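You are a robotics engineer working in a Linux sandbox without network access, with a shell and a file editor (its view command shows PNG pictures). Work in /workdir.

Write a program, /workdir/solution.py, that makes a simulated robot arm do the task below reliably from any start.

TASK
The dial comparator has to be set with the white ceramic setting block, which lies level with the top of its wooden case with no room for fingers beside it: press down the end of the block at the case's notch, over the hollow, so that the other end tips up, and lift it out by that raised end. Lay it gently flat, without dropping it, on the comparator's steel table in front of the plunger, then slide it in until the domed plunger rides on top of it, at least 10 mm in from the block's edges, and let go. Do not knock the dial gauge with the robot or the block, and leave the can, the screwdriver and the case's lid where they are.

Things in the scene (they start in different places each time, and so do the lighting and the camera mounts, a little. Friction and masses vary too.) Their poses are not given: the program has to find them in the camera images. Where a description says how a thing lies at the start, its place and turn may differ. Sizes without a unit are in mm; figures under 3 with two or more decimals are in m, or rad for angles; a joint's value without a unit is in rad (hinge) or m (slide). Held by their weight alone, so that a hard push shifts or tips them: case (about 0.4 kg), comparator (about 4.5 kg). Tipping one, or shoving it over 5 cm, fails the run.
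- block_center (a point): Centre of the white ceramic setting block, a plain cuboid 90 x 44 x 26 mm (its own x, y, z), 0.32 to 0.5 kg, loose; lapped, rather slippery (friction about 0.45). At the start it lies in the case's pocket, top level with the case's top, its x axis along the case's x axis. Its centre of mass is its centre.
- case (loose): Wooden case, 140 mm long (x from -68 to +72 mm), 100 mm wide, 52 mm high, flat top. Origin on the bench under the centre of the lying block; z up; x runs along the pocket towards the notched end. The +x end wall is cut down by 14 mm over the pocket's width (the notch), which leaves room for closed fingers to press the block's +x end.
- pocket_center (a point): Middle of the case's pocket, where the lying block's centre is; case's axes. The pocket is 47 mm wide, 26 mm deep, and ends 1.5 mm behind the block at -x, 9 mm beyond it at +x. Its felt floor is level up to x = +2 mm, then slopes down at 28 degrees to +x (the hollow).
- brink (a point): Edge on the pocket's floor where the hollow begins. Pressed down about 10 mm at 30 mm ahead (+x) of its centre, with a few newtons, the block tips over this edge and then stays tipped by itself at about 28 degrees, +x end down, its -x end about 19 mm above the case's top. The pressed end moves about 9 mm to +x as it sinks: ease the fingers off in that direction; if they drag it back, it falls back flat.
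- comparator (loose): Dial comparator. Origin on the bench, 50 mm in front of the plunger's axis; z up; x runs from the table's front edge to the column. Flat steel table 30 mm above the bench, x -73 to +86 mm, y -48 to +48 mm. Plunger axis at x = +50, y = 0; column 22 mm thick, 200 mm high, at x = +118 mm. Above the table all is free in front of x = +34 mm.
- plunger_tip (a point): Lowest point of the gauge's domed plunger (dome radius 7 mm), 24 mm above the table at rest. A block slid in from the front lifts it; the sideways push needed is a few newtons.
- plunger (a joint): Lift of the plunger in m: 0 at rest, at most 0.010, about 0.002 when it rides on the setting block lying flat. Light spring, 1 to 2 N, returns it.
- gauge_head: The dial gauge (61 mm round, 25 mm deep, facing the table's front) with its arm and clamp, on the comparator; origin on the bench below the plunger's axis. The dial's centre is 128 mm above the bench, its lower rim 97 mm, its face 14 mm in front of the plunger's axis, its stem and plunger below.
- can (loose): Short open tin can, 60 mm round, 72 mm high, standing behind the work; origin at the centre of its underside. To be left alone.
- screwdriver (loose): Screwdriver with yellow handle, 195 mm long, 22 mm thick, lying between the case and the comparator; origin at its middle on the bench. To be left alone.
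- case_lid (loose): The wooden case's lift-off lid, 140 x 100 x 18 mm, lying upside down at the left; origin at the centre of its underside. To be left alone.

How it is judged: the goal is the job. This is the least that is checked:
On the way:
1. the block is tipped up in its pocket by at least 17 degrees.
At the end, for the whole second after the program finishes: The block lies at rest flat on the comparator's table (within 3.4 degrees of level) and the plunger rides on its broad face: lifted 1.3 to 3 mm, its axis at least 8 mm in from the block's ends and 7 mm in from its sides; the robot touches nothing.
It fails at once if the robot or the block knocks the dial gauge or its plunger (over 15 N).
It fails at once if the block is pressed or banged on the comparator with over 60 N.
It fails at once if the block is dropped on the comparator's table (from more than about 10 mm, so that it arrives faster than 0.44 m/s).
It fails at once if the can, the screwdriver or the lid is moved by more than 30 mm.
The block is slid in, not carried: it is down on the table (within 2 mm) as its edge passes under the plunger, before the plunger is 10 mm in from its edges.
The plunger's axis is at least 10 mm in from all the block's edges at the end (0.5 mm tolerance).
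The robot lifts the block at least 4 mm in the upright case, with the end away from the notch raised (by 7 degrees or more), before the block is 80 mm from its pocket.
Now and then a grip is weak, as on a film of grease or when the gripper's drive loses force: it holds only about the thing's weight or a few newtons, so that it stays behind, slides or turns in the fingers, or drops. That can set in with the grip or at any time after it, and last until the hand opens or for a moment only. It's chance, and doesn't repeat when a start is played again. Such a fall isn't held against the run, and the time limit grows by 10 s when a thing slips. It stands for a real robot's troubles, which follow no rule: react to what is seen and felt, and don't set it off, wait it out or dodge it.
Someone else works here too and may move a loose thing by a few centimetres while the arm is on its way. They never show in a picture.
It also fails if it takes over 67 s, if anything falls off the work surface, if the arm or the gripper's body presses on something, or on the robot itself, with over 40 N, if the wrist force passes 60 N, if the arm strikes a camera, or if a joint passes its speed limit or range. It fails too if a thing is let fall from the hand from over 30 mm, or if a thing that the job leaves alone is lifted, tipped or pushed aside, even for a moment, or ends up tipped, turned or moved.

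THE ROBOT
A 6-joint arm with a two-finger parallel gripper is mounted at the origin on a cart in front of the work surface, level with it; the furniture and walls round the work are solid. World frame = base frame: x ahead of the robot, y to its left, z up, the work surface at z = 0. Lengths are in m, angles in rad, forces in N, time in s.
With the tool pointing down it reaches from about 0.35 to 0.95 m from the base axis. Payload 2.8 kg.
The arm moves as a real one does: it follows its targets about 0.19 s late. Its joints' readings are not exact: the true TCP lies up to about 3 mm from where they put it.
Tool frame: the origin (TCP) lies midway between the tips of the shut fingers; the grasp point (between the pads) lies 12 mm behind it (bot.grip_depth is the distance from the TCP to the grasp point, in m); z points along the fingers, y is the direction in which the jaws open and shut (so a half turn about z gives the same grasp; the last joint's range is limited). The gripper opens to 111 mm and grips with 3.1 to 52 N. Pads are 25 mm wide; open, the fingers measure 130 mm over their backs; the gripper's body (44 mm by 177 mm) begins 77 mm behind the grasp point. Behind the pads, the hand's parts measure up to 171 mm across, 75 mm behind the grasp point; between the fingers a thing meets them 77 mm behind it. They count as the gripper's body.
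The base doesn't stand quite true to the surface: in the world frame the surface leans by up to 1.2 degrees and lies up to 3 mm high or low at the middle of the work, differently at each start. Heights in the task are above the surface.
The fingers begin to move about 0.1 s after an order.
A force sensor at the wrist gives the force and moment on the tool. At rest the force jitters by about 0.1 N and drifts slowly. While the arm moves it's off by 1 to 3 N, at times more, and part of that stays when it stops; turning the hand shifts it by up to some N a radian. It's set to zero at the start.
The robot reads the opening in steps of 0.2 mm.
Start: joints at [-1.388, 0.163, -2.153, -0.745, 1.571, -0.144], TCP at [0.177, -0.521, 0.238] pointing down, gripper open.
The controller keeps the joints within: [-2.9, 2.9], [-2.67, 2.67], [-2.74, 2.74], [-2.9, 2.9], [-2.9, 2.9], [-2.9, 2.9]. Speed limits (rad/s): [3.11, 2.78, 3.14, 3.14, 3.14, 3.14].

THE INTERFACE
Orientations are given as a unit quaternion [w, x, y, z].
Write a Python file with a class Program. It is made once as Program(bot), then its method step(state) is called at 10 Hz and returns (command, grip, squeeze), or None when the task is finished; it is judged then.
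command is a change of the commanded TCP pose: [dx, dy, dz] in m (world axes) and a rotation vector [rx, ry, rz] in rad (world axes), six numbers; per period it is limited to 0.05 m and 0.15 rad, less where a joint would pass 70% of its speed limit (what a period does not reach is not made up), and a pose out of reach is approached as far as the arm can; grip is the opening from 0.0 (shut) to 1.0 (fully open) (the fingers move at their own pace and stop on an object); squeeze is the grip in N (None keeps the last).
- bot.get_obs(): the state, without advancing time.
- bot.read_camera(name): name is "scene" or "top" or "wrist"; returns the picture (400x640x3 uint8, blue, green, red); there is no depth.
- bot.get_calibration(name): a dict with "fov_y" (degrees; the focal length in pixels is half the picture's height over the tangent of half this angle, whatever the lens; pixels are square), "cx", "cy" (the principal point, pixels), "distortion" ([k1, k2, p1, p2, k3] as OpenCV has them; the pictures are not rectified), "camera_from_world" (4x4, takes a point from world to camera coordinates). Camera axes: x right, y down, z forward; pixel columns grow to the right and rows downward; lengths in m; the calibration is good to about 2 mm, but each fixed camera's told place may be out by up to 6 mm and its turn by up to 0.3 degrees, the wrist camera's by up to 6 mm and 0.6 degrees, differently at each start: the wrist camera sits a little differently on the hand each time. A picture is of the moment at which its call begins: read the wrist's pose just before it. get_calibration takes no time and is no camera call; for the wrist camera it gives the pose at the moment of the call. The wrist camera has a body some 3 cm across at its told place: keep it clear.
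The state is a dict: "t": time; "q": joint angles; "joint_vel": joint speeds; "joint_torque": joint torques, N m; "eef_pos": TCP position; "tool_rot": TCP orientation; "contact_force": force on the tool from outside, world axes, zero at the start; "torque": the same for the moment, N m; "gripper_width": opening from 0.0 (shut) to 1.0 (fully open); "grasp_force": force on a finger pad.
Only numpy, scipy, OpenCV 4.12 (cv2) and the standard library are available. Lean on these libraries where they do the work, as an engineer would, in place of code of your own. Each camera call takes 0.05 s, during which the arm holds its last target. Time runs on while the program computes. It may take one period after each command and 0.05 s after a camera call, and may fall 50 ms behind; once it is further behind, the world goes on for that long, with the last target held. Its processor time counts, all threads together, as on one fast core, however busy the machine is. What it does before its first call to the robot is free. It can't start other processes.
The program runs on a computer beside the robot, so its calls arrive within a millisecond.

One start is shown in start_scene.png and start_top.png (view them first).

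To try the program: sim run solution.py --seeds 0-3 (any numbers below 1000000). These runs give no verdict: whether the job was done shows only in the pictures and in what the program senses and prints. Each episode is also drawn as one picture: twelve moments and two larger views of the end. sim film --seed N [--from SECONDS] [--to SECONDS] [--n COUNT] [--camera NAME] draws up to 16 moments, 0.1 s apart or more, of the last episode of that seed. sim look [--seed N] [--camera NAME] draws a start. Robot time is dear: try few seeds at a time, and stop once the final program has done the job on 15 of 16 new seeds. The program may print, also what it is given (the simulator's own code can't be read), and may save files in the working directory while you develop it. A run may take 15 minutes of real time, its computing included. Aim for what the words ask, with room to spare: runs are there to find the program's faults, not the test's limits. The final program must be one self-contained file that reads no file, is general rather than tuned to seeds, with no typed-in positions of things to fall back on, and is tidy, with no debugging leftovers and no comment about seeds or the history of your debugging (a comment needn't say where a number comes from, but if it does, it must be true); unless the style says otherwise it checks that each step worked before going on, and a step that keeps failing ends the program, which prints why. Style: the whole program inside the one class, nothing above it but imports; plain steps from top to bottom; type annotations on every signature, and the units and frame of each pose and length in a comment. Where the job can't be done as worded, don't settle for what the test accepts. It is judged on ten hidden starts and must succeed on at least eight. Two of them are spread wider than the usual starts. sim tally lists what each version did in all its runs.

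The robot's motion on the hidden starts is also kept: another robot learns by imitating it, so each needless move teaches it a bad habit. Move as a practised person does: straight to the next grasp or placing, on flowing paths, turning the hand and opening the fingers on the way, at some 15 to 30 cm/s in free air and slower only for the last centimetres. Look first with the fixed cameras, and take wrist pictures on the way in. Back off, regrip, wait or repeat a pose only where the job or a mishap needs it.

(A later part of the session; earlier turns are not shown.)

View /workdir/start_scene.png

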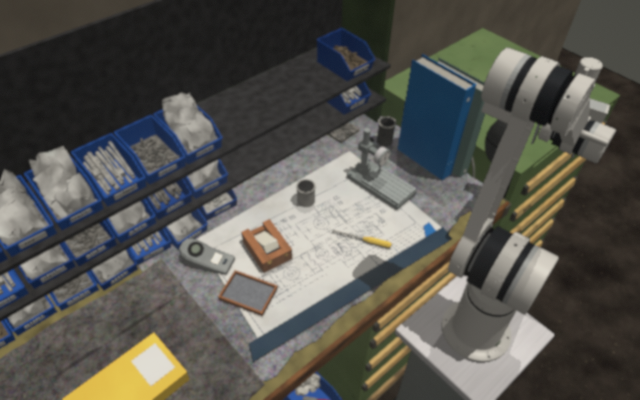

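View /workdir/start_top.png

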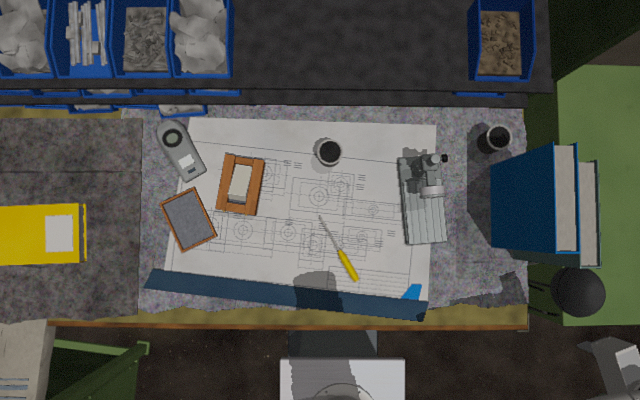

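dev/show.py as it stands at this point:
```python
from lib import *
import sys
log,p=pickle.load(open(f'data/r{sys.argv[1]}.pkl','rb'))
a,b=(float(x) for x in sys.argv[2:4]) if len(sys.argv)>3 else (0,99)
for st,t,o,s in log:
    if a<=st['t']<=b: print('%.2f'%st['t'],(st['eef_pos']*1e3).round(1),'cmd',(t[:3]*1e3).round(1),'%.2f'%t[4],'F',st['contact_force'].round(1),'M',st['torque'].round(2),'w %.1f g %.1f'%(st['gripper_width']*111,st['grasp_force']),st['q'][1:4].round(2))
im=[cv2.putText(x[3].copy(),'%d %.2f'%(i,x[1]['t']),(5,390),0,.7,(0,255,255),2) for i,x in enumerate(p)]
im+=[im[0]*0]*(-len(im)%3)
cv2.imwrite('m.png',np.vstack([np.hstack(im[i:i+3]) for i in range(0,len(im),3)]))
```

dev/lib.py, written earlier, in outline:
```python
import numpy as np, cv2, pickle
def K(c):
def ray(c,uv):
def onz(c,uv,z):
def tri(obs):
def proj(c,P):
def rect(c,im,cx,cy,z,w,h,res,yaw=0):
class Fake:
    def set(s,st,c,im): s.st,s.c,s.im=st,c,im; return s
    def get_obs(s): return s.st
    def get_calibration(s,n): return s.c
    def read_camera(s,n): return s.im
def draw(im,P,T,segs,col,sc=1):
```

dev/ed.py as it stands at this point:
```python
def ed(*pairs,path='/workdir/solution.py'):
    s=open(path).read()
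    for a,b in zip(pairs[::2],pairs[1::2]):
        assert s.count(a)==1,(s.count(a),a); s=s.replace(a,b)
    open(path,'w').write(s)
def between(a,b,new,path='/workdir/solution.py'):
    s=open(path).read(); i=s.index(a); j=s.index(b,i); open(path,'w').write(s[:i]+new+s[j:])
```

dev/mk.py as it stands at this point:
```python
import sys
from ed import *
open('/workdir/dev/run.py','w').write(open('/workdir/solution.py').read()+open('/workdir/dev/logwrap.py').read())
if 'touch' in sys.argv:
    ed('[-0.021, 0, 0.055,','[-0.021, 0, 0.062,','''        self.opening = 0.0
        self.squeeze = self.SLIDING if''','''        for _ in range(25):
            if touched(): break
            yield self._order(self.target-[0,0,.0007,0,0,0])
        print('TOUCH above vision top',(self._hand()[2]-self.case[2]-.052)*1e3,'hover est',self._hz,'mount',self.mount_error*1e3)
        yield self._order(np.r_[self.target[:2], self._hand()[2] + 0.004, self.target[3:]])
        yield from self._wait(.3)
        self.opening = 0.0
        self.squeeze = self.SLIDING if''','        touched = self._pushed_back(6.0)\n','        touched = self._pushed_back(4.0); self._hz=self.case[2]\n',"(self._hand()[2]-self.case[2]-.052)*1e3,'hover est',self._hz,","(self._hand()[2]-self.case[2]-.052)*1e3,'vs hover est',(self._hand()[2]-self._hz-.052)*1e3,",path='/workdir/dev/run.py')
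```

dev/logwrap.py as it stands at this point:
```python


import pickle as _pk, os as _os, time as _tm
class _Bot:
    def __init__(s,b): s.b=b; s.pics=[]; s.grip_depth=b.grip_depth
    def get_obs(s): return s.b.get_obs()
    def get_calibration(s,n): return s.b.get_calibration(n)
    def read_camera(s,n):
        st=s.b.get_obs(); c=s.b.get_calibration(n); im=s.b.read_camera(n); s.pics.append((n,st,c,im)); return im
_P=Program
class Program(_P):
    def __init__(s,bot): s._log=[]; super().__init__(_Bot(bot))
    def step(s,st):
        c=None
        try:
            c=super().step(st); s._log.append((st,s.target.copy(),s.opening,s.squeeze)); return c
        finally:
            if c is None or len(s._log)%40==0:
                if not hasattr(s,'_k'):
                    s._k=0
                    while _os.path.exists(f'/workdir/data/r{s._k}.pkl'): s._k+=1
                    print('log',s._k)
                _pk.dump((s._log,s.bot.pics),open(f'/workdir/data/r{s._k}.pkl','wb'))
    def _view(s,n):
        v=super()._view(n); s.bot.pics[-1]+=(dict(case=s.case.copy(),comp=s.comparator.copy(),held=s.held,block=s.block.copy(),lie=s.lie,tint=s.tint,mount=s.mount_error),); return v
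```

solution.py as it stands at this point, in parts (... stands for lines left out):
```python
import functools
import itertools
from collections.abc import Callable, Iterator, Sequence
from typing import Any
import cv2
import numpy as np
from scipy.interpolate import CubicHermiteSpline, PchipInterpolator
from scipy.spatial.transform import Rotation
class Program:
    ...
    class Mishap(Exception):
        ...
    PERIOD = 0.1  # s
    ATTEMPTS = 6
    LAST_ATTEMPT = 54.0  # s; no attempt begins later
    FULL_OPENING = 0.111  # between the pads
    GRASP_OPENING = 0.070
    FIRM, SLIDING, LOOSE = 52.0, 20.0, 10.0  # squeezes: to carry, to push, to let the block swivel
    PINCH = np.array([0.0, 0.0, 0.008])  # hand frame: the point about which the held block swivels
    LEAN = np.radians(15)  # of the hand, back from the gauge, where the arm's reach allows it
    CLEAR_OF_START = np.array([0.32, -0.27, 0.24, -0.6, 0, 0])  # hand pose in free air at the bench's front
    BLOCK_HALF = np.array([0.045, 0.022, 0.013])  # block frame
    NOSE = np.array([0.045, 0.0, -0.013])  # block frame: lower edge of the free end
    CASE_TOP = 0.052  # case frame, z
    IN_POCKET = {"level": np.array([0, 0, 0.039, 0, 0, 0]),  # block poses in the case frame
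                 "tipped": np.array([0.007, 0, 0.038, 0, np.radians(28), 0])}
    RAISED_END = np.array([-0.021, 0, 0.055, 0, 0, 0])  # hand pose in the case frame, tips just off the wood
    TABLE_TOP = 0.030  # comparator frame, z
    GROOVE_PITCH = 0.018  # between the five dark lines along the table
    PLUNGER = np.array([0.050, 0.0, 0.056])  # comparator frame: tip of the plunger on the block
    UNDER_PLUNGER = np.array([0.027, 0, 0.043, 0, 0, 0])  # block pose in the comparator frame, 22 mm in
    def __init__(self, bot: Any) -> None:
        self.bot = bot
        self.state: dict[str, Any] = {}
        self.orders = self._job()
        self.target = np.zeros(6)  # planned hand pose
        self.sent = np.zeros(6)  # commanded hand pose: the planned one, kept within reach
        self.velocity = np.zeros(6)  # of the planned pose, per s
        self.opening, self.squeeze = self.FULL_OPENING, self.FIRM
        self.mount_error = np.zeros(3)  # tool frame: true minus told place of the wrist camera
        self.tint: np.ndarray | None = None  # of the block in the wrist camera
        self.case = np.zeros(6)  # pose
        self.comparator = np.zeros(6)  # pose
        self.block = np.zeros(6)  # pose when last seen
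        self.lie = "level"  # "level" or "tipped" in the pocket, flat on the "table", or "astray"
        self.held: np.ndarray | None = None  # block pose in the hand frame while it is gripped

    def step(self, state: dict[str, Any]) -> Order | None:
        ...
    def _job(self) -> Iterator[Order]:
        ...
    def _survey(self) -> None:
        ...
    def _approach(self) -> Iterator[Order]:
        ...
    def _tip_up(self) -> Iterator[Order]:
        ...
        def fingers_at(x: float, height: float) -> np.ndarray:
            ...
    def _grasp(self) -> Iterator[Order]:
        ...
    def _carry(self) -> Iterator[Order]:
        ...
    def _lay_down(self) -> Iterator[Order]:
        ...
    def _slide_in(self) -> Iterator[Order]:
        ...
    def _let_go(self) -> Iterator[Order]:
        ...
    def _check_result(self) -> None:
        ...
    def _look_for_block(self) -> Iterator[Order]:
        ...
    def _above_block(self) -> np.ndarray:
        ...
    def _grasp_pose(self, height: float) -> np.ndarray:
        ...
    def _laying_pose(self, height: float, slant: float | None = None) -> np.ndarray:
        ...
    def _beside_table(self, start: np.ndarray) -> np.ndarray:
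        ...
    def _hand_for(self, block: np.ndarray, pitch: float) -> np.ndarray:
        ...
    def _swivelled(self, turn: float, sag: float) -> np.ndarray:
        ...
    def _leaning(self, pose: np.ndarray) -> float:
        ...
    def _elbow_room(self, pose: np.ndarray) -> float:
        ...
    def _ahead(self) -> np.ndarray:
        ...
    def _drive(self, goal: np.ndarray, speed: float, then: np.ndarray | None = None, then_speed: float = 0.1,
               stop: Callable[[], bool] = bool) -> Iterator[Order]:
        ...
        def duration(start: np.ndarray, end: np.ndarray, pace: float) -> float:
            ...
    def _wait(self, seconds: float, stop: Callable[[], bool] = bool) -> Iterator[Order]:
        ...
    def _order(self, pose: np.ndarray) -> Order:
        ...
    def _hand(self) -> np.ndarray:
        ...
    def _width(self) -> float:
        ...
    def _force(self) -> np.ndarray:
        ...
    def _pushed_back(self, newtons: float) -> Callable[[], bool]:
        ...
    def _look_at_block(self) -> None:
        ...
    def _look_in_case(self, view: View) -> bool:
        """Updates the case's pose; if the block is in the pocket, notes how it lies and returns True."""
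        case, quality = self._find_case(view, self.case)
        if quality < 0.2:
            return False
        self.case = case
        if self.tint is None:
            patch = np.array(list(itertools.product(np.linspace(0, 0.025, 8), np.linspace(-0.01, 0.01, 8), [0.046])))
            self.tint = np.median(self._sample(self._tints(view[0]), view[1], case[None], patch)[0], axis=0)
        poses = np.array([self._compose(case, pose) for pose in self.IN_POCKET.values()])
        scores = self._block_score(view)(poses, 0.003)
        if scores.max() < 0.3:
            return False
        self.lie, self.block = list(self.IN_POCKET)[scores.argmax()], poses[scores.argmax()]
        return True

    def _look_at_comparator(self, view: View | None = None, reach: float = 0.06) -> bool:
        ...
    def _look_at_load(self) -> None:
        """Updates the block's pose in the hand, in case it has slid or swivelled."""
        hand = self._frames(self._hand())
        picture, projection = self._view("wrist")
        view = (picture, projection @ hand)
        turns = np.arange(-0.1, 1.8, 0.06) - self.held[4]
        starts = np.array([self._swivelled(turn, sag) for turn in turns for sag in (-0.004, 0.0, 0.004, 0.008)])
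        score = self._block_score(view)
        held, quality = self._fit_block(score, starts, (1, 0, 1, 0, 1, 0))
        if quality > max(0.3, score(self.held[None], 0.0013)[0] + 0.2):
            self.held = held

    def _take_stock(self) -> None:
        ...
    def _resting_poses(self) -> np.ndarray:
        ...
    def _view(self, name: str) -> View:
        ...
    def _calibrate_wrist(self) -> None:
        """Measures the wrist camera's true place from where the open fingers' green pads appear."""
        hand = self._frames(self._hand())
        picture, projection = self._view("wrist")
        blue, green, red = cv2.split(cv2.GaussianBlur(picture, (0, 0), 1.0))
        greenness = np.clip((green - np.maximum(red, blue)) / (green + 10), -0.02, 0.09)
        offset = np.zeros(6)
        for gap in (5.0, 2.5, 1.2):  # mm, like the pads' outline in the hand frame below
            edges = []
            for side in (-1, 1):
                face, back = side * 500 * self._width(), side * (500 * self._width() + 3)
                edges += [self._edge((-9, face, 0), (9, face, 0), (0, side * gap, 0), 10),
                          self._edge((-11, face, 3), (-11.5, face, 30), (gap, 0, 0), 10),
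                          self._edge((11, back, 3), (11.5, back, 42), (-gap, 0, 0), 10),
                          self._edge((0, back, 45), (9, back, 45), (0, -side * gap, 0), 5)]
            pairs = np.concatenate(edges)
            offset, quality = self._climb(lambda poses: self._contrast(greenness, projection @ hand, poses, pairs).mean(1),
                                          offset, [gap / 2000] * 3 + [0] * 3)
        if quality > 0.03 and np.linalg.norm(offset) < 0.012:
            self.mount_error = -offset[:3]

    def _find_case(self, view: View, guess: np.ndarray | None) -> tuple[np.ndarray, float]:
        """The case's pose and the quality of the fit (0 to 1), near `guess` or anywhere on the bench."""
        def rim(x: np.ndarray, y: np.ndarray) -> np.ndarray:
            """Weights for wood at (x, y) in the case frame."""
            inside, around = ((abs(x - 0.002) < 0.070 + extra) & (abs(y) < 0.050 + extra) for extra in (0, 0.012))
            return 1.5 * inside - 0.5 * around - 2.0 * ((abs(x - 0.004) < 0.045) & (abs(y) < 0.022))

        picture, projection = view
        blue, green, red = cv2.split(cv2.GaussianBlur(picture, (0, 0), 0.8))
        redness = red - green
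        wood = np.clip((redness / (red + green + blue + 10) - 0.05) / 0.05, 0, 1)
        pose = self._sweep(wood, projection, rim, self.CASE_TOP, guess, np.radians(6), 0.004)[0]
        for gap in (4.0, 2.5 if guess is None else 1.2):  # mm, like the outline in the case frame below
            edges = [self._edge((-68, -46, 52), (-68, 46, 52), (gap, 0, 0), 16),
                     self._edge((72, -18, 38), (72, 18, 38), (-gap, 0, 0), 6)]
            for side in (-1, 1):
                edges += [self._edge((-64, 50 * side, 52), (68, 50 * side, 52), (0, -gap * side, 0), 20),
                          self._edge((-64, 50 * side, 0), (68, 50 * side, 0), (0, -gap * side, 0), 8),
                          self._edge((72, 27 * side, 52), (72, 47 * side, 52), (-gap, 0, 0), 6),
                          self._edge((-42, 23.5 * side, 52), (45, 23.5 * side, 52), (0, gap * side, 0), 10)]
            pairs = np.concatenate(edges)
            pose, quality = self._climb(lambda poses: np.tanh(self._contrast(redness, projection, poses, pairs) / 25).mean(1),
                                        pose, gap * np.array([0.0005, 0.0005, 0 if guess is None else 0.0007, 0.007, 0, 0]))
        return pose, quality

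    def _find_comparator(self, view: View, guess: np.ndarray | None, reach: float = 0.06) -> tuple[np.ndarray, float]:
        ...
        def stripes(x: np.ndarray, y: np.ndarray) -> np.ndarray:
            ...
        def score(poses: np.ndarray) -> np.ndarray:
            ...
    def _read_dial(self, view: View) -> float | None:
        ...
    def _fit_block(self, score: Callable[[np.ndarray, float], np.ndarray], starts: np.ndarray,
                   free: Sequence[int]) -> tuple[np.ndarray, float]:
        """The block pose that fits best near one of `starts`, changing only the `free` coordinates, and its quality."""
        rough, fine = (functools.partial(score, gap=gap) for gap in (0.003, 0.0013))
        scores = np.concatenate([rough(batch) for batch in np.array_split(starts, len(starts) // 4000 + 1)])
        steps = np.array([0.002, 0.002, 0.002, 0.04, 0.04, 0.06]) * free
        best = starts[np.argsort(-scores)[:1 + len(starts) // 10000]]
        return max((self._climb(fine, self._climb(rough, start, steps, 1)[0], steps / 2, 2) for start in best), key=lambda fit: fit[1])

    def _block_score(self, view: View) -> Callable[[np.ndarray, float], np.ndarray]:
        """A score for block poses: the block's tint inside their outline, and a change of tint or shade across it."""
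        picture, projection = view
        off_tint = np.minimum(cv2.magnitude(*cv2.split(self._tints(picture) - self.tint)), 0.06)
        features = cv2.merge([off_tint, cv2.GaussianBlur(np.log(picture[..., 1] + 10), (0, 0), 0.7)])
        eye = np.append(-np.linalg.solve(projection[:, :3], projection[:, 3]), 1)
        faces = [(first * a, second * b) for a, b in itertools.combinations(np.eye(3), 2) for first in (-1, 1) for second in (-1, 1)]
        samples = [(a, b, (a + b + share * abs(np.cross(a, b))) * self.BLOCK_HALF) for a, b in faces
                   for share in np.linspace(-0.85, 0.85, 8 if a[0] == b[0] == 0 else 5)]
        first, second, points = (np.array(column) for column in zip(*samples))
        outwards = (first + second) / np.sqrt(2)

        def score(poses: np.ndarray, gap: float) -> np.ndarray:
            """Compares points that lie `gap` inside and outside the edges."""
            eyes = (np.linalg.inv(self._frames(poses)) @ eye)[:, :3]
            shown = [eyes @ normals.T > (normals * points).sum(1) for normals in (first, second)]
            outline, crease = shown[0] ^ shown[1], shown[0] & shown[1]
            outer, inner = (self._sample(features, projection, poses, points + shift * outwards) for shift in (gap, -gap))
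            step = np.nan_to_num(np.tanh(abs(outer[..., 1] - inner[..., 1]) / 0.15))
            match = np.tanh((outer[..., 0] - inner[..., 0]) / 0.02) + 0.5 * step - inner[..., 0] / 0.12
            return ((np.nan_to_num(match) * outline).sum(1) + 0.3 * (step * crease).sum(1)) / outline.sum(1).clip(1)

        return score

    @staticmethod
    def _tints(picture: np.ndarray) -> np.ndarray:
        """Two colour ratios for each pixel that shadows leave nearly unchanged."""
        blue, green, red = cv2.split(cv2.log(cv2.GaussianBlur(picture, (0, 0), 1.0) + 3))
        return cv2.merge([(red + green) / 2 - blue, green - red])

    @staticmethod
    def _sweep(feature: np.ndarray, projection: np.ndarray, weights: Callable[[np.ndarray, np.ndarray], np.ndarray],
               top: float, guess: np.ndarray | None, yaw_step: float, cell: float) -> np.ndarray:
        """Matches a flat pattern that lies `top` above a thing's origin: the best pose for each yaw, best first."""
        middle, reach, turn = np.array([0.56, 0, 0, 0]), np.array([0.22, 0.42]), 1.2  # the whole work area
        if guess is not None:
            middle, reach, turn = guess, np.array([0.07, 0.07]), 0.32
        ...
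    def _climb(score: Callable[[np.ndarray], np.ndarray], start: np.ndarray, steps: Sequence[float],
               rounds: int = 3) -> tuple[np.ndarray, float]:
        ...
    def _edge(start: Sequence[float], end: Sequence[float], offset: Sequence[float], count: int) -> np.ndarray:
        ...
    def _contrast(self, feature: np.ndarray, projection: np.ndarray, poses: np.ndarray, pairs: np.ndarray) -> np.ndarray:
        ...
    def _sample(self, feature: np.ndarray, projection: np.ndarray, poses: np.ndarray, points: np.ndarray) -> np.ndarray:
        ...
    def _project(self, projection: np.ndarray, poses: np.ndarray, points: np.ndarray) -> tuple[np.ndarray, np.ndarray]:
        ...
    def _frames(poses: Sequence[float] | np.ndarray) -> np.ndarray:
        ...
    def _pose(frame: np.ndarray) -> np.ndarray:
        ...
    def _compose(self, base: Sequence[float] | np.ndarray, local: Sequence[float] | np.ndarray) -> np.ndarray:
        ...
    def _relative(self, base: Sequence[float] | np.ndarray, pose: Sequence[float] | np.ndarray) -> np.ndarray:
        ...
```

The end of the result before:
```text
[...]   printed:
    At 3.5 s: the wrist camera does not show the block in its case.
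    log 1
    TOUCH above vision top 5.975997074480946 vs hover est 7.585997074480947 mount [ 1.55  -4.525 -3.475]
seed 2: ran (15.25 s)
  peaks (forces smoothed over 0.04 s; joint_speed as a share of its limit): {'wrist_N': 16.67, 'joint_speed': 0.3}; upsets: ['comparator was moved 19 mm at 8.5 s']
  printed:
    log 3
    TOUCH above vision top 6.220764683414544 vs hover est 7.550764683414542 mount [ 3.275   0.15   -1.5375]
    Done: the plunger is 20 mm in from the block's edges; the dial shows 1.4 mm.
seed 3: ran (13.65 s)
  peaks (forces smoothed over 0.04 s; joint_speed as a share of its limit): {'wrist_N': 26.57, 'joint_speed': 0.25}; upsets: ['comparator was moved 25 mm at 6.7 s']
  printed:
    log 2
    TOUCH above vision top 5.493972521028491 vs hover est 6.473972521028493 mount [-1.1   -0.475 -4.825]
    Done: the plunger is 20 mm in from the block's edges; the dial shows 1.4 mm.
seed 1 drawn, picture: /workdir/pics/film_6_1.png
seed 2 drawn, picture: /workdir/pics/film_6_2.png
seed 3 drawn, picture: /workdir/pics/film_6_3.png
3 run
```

```bash
cd /workdir; python3 dev/show.py 1 7.5 99 | awk 'NR%2==0'; sim film --seed 1 --from 8 --to 11.2 --n 8 --camera scene
```

View /workdir/m.png

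View /workdir/pics/film_6_1.png

```text
7.60 [ 548.6 -180.7   56.6] cmd [ 547.9 -180.    56. ] 0.00 F [0.  0.7 0. ] M [0.   0.01 0.04] w 50.6 g 0.0 [ 0.66 -2.2  -1.3 ]
7.80 [ 548.4 -180.6   56.8] cmd [ 547.7 -180.1   71.5] 0.00 F [ 1.6 -0.6 -1.1] M [-0.27 -0.38 -0.08] w 43.6 g 52.0 [ 0.66 -2.2  -1.3 ]
8.00 [ 547.3 -180.    63.6] cmd [ 547.  -180.4  100.9] 0.00 F [-0.6  1.1 -4.7] M [-0.04  0.16  0.02] w 43.6 g 52.0 [ 0.64 -2.2  -1.27]
8.20 [ 547.3 -180.1   90.3] cmd [ 546.  -180.6  118. ] 0.00 F [ 0.3  2.4 -5.4] M [-0.05  0.14  0.01] w 43.6 g 52.0 [ 0.57 -2.2  -1.2 ]
picture: /workdir/pics/part_0_1.png
```

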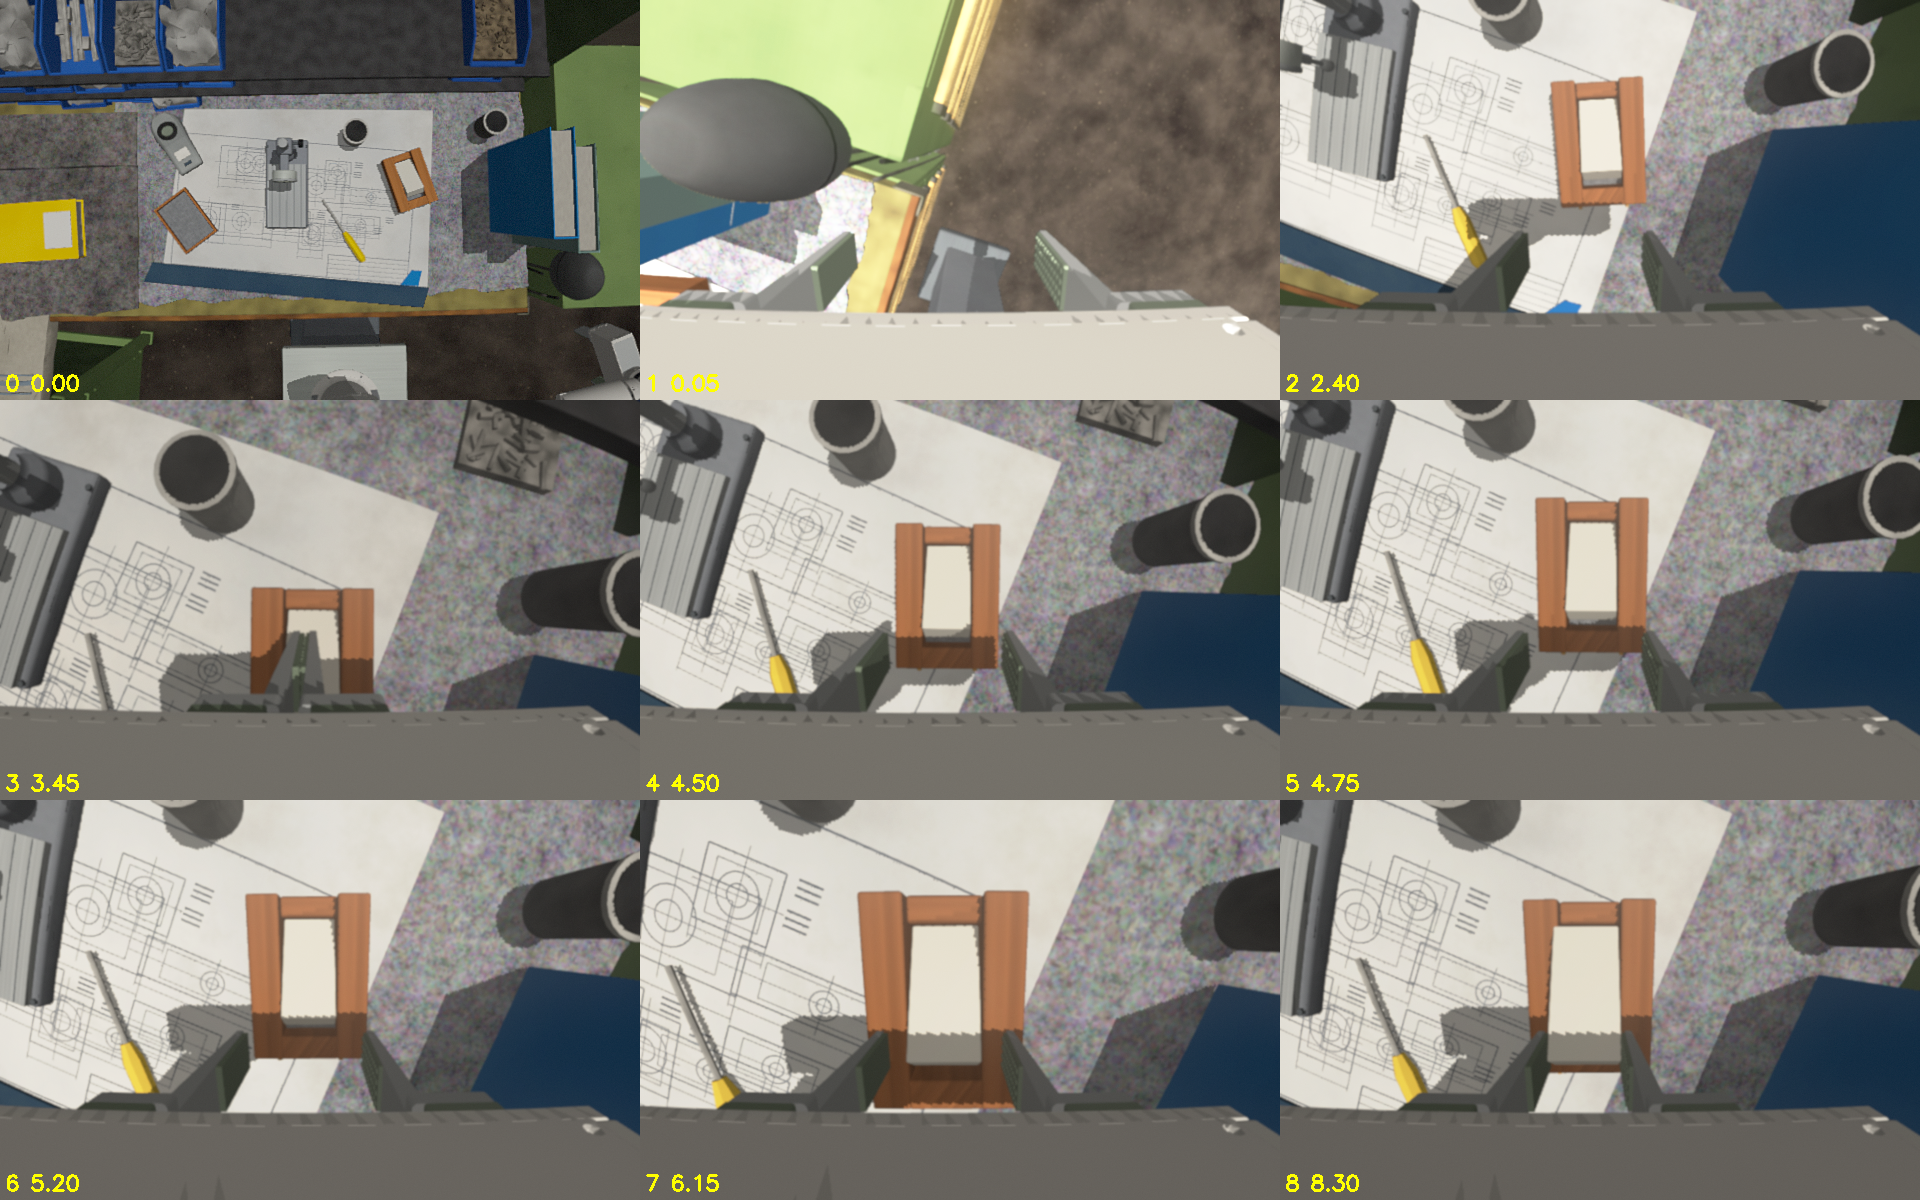

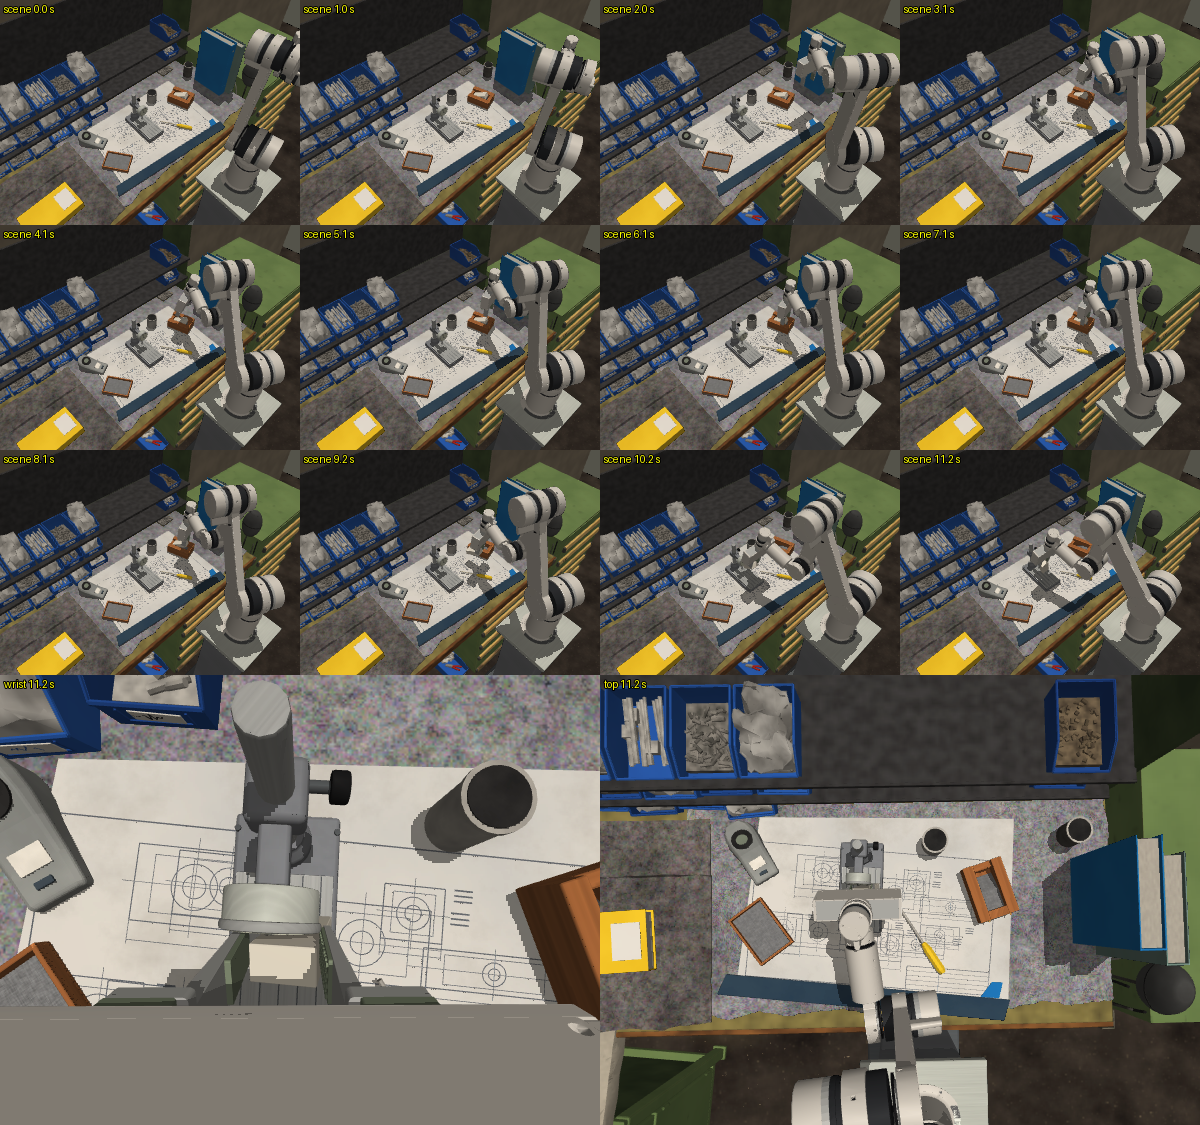

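```bash
cd /workdir; cat > dev/t5.py <<'E'
from lib import *
import sys,time; sys.path.insert(0,'.')
from solution import Program
f=Fake();g=Program(f);T=[]
for r in (1,2,3):
  log,p=pickle.load(open(f'data/r{r}.pkl','rb'))
  def S(i): f.set(*p[i][1:4]); g.state=p[i][1]
  S(1);g.mount_error=np.zeros(3);g._calibrate_wrist();g.tint=None;g.case=p[2][4]['case']
  for i in (2,3,4) if r>1 else (2,4,5,6):
    S(i);v=g._view('wrist');g._look_in_case(v);P=np.array([g._compose(g.case,x) for x in g.IN_POCKET.values()]);print(r,i,g.tint,g.case,g._block_score(v)(P,.003),g._block_score(v)(P,.0015))
    d=cv2.magnitude(*cv2.split(g._tints(v[0])-g.tint))
    im=cv2.resize(v[0].astype('uint8'),None,fx=2,fy=2);draw(im,v[1],g._frames(P[0]),BLOCK[:4],(0,255,0),2);draw(im,v[1],g._frames(P[1]),BLOCK,(0,0,255),2)
    T.append(np.vstack([im[120:540,480:800],cv2.resize(cv2.cvtColor(np.clip(d*4000,0,255).astype('uint8'),8),None,fx=2,fy=2)[120:540,480:800]]))
cv2.imwrite('m.png',np.vstack([np.hstack(T[:5]),np.hstack(T[5:])]))
E
python3 dev/t5.py
```

View /workdir/m.png

```text
1 2 [ 0.0666 -0.0208] [ 0.5683 -0.1739 -0.0094  0.3122  0.      0.    ] [0.8798 0.7715] [0.4883 0.5764]
1 4 [ 0.0666 -0.0208] [ 0.5685 -0.1738 -0.0078  0.3129  0.      0.    ] [0.4688 0.7428] [0.1778 0.3365]
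1 5 [ 0.0666 -0.0208] [ 0.5683 -0.1735 -0.0083  0.308   0.      0.    ] [0.5326 0.805 ] [0.2819 0.5206]
1 6 [ 0.0666 -0.0208] [ 0.5679 -0.1737 -0.0077  0.3087  0.      0.    ] [0.5957 0.8952] [0.3259 0.7121]
2 2 [ 0.0558 -0.0083] [ 0.5433 -0.2273 -0.0136  0.0557  0.      0.    ] [0.9174 1.2742] [0.554  0.9623]
2 3 [ 0.0558 -0.0083] [ 0.5432 -0.2274 -0.0119  0.0529  0.      0.    ] [0.6804 1.2801] [0.3653 0.8861]
2 4 [ 0.0558 -0.0083] [ 0.5436 -0.2272 -0.0109  0.0494  0.      0.    ] [0.6942 1.3052] [0.3607 0.823 ]
3 2 [ 0.0698 -0.0101] [ 0.6025  0.213  -0.0078 -0.2939  0.      0.    ] [0.8374 1.483 ] [0.7133 1.309 ]
3 3 [ 0.0698 -0.0101] [ 0.6018  0.2132 -0.0063 -0.2911  0.      0.    ] [0.9513 1.4672] [0.7111 1.245 ]
3 4 [ 0.0698 -0.0101] [ 0.6017  0.2141 -0.005  -0.2932  0.      0.    ] [0.8824 1.4635] [0.648  0.9237]
```

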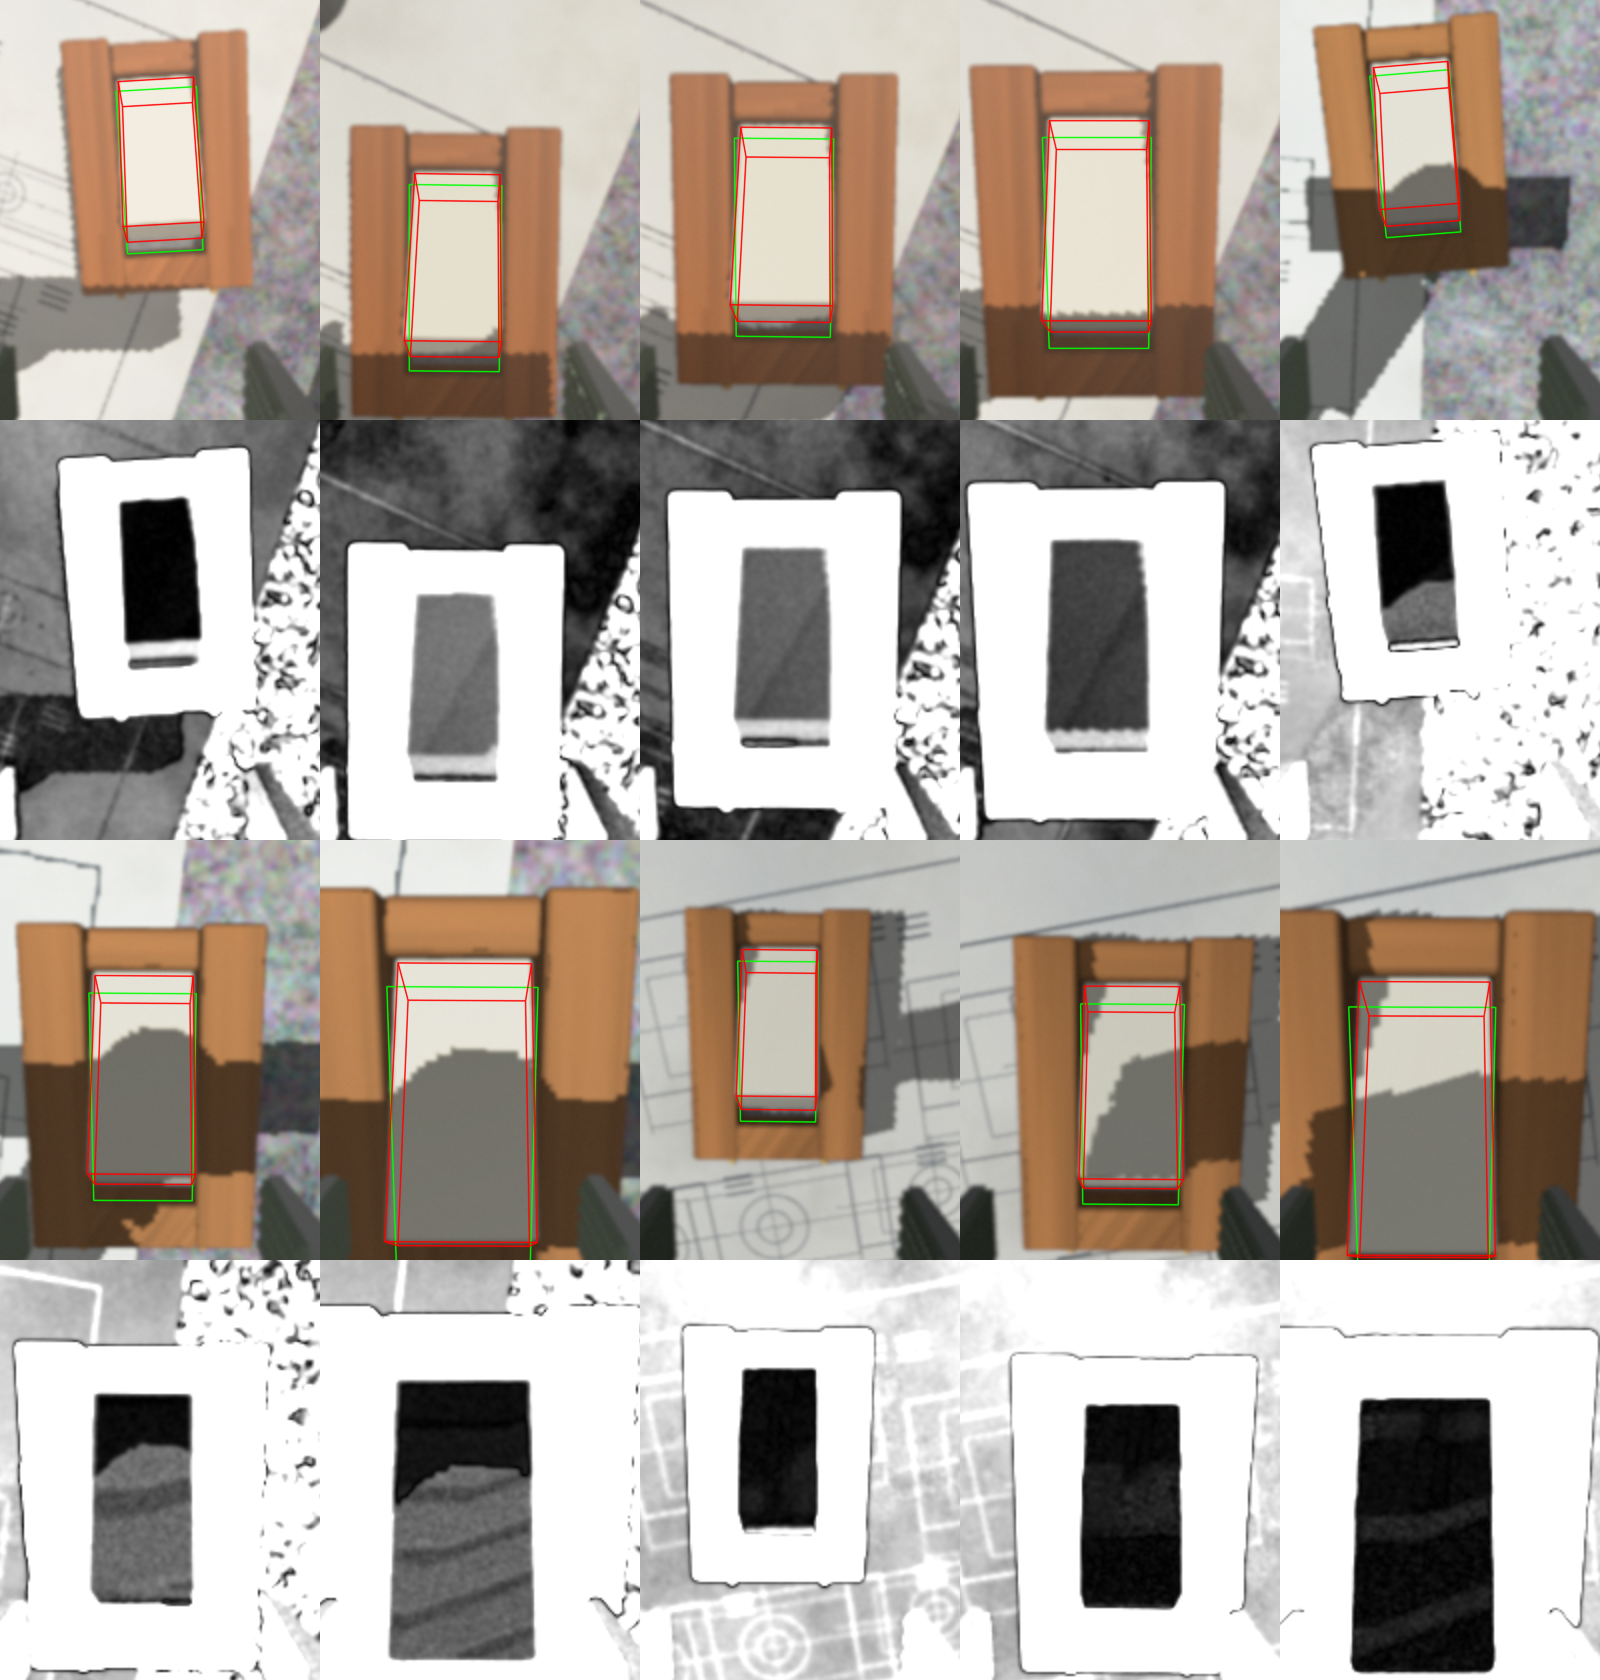

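```bash
cd /workdir; cat > dev/e2.py <<'E'
from ed import *
between('    def _block_score','    @staticmethod\n    def _sweep','''    def _block_score(self, view: View) -> Callable[[np.ndarray, float], np.ndarray]:
        """A score (at most about 1) for block poses: a steady change of colour across each edge, a plain face within."""
        picture, projection = view
        blue, green, red = cv2.split(cv2.log(cv2.GaussianBlur(picture, (0, 0), 0.9) + 5))
        colour = cv2.merge([green / 0.3, ((red + green) / 2 - blue) / 0.03, (green - red) / 0.05])  # shade, two tints
        marks = np.tanh(abs(green - cv2.medianBlur(green, 5)) / 0.03) + np.clip((red - blue - 0.25) / 0.1, 0, 1)
        eye = np.append(-np.linalg.solve(projection[:, :3], projection[:, 3]), 1)

        # Block frame: each edge lies between two faces, given by their normals.
        first, second = np.array([(i * a, j * b) for a, b in itertools.combinations(np.eye(3), 2)
                                  for i in (-1, 1) for j in (-1, 1)]).transpose(1, 0, 2)
        along = np.linspace(-0.8, 0.8, 6)[:, None] * np.cross(first, second)[:, None]
        edges = (((first + second)[:, None] + along) * self.BLOCK_HALF).reshape(-1, 3)
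        outwards = np.repeat(first + second, 6, axis=0) / np.sqrt(2)
        inside = np.array(list(itertools.product(np.linspace(-0.85, 0.85, 8), (-0.7, -0.2, 0.3, 0.7), (-0.5, 0.5))))

        def score(poses: np.ndarray, gap: float) -> np.ndarray:
            """Compares points that lie `gap` inside and outside the edges."""
            eyes = (np.linalg.inv(self._frames(poses)) @ eye)[:, :3]
            shown = [eyes @ normals.T > abs(normals) @ self.BLOCK_HALF for normals in (first, second)]
            weights = ((shown[0] ^ shown[1]) + 0.3 * (shown[0] & shown[1])) * np.sqrt(abs(np.cross(first, second)) @ self.BLOCK_HALF)
            inner, outer = (self._sample(colour, projection, poses, edges + shift * outwards) for shift in (-gap, gap))
            change = np.nan_to_num(inner - outer).reshape(len(poses), 12, 6, 3)
            steady = np.linalg.norm((change / np.sqrt(1 + (change ** 2).sum(3, keepdims=True))).mean(2), axis=2)
            marked = np.nan_to_num(self._sample(marks, projection, poses, inside * self.BLOCK_HALF), nan=0.5).mean(1)
            return (steady * weights).sum(1) / weights.sum(1) - marked

        return score

''')
between('        if self.tint is None:','        self.lie, self.block = list','''        poses = np.array([self._compose(case, pose) for pose in self.IN_POCKET.values()])
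        ends = np.concatenate([self._edge((45, -17, 13), (45, 17, 13), (-2, 0, 0), 8),  # block frame, mm
                               self._edge((-45, -17, 13), (-45, 17, 13), (2, 0, 0), 4)])
        scores = np.tanh(self._contrast(np.log(view[0][..., 0] + 10), view[1], poses, ends) / 0.4).mean(1)
        print(scores, self._block_score(view)(poses,.003))
        if scores.max() < 0.2:
            return False
''')
ed('''        self.tint: np.ndarray | None = None  # of the block in the wrist camera
''','',
'''(-9, face, 0), (9, face, 0)''','(-9, face, 3), (9, face, 3)',
'(-11, face, 3), (-11.5, face, 30)','(-11, face, 6), (-11.5, face, 33)',
'(11, back, 3), (11.5, back, 42)','(11, back, 6), (11.5, back, 45)',
'(0, back, 45), (9, back, 45)','(0, back, 48), (9, back, 48)',
'(-68, -46, 52), (-68, 46, 52)','(-67.2, -46, 51), (-67.2, 46, 51)',
'(72, -18, 38), (72, 18, 38)','(71.2, -18, 37), (71.2, 18, 37)',
'(-64, 50 * side, 52), (68, 50 * side, 52)','(-64, 49.4 * side, 51), (68, 49.4 * side, 51)',
'(72, 27 * side, 52), (72, 47 * side, 52)','(71.2, 27 * side, 51), (71.2, 47 * side, 51)',
'  # mm, like the outline in the case frame below','  # mm, like the rounded outline in the case frame below',
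)
E
python3 dev/e2.py
python3 - <<'E'
s=open('/workdir/dev/logwrap.py').read()
i=s.index('    def step(s,st):');j=s.index('    def _view')
s=s[:i]+'''    def step(s,st):
        if not hasattr(s,'_f'):
            for k in range(1000):
                try: s._f=open(f'/workdir/data/r{k}.pkl','xb'); break
                except FileExistsError: pass
            print('log',k)
        try:
            return super().step(st)
        finally:
            _pk.dump(((st,s.target.copy(),s.opening,s.squeeze),s.bot.pics),s._f); s._f.flush(); s.bot.pics=[]
'''+s[j:].replace('tint=s.tint,','')
open('/workdir/dev/logwrap.py','w').write(s)
E
cat >> dev/lib.py <<'E'
def load(k):
    f=open(f'/workdir/data/r{k}.pkl','rb');log=[];p=[]
    while True:
        try: a,b=pickle.load(f)
        except EOFError: return log,p
        log+=a if isinstance(a,list) else [a]; p+=b
E
sed -i "s|^log,p=pickle.*|log,p=load(sys.argv[1])|" dev/show.py
cat >> dev/mk.py <<'E'
if 'blind' in sys.argv: ed('            self.held = held\n','            print("would update",self.state["t"],held,self.held)\n',path='/workdir/dev/run.py')
E
sed -i "s/0.062,/0.057,/" dev/mk.py
python3 dev/mk.py touch blind; for s in 1 17 35 44; do sim run dev/run.py --seeds $s-$s; done
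```

```text
seed 1: ran (13.35 s)
  peaks (forces smoothed over 0.04 s; joint_speed as a share of its limit): {'wrist_N': 27.75, 'joint_speed': 0.23}
  printed:
    log 4
    [0.1441726 0.8411853] [0.80090461 0.93206171]
    [-0.04196271  0.7826569 ] [0.78577985 0.92808045]
    [-0.085237    0.98343545] [0.7391327  0.97650048]
    TOUCH above vision top 0.4576623869609331 vs hover est 1.2276623869609329 mount [ 1.55   -4.525  -0.5125]
    would update 9.55 [ 0.03526292  0.         -0.01665321  0.          0.23        0.        ] [ 0.03359613  0.         -0.01188238  0.          0.26179939  0.        ]
    Done: the plunger is 21 mm in from the block's edges; the dial shows 1.4 mm.
seed 1 drawn, picture: /workdir/pics/film_7_1.png
1 run
seed 17: ran (49.66 s, 8.61 s of it while the program computed)
  peaks (forces smoothed over 0.04 s; joint_speed as a share of its limit): {'wrist_N': 59.71, 'joint_speed': 0.45}
  printed:
    log 5
    [0.29369012 0.9488919 ] [0.73597785 0.95641601]
    [-0.16705585  0.97064894] [0.72645202 0.97917841]
    [-0.08711842  0.999044  ] [0.75402825 0.98641073]
    TOUCH above vision top 1.2669742104389896 vs hover est 0.5669742104389905 mount [-4.075  -1.725  -3.2375]
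    At 13.2 s: the plunger is only -31 mm in from the block's edge.
    At 18.1 s: the fingers met something on the way down.
    At 25.6 s: the block is not between the fingers.
    TOUCH above vision top 40.12154448266597 vs hover est 40.12154448266597 mount [-4.075  -1.725  -3.2375]
    At 35.2 s: the fingers shut to 0 mm, not on the block's sides.
    At 40.5 s: the block is not between the fingers.
    TOUCH above vision top 33.960112999538225 vs hover est 33.960112999538225 mount [-4.075  -1.725  -3.2375]
    At 48.4 s: the fingers shut to 0 mm, not on the block's sides.
    Stopped: the block is not set, and the attempts or the time have run out.
seed 17 drawn, picture: /workdir/pics/film_8_17.png
1 run
seed 35: ran (16.8 s)
  peaks (forces smoothed over 0.04 s; joint_speed as a share of its limit): {'wrist_N': 29.85, 'joint_speed': 0.24}; upsets: ['comparator was moved 22 mm at 10.2 s']
  printed:
    log 6
    [0.9849166  0.31234437] [0.98219217 0.78192384]
    [0.6648193  0.07893699] [0.50993726 0.29818917]
    [-0.18641384  0.9778549 ] [0.71106907 0.95114868]
    [-0.16883917  0.9839158 ] [0.71054817 0.95699125]
    TOUCH above vision top 1.0439485552961454 vs hover est 0.553948555296141 mount [2.5   0.475 4.4  ]
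    Done: the plunger is 20 mm in from the block's edges; the dial shows 1.2 mm.
seed 35 drawn, picture: /workdir/pics/film_9_35.png
1 run
seed 44: ran (31.9 s, 3.9 s of it while the program computed)
  peaks (forces smoothed over 0.04 s; joint_speed as a share of its limit): {'wrist_N': 54.46, 'joint_speed': 0.4}
  printed:
    log 7
    [-0.14062114  0.9248151 ] [0.82903071 0.94153219]
    [-0.14067788  0.96132725] [0.7589328  0.96793257]
    [-0.24077146  0.9940389 ] [0.73633928 0.96493207]
    TOUCH above vision top 0.3957936167693771 vs hover est 2.3557936167693736 mount [ 0.1375 -4.3875 -2.925 ]
    At 15.3 s: the plunger is only 10 mm in from the block's edge.
    At 21.1 s: the fingers met something on the way down.
    TOUCH above vision top -13.883084471648301 vs hover est -13.883084471648301 mount [ 0.1375 -4.3875 -2.925 ]
    Done: the plunger is 14 mm in from the block's edges; the dial shows 1.7 mm.
seed 44 drawn, picture: /workdir/pics/film_10_44.png
1 run
```

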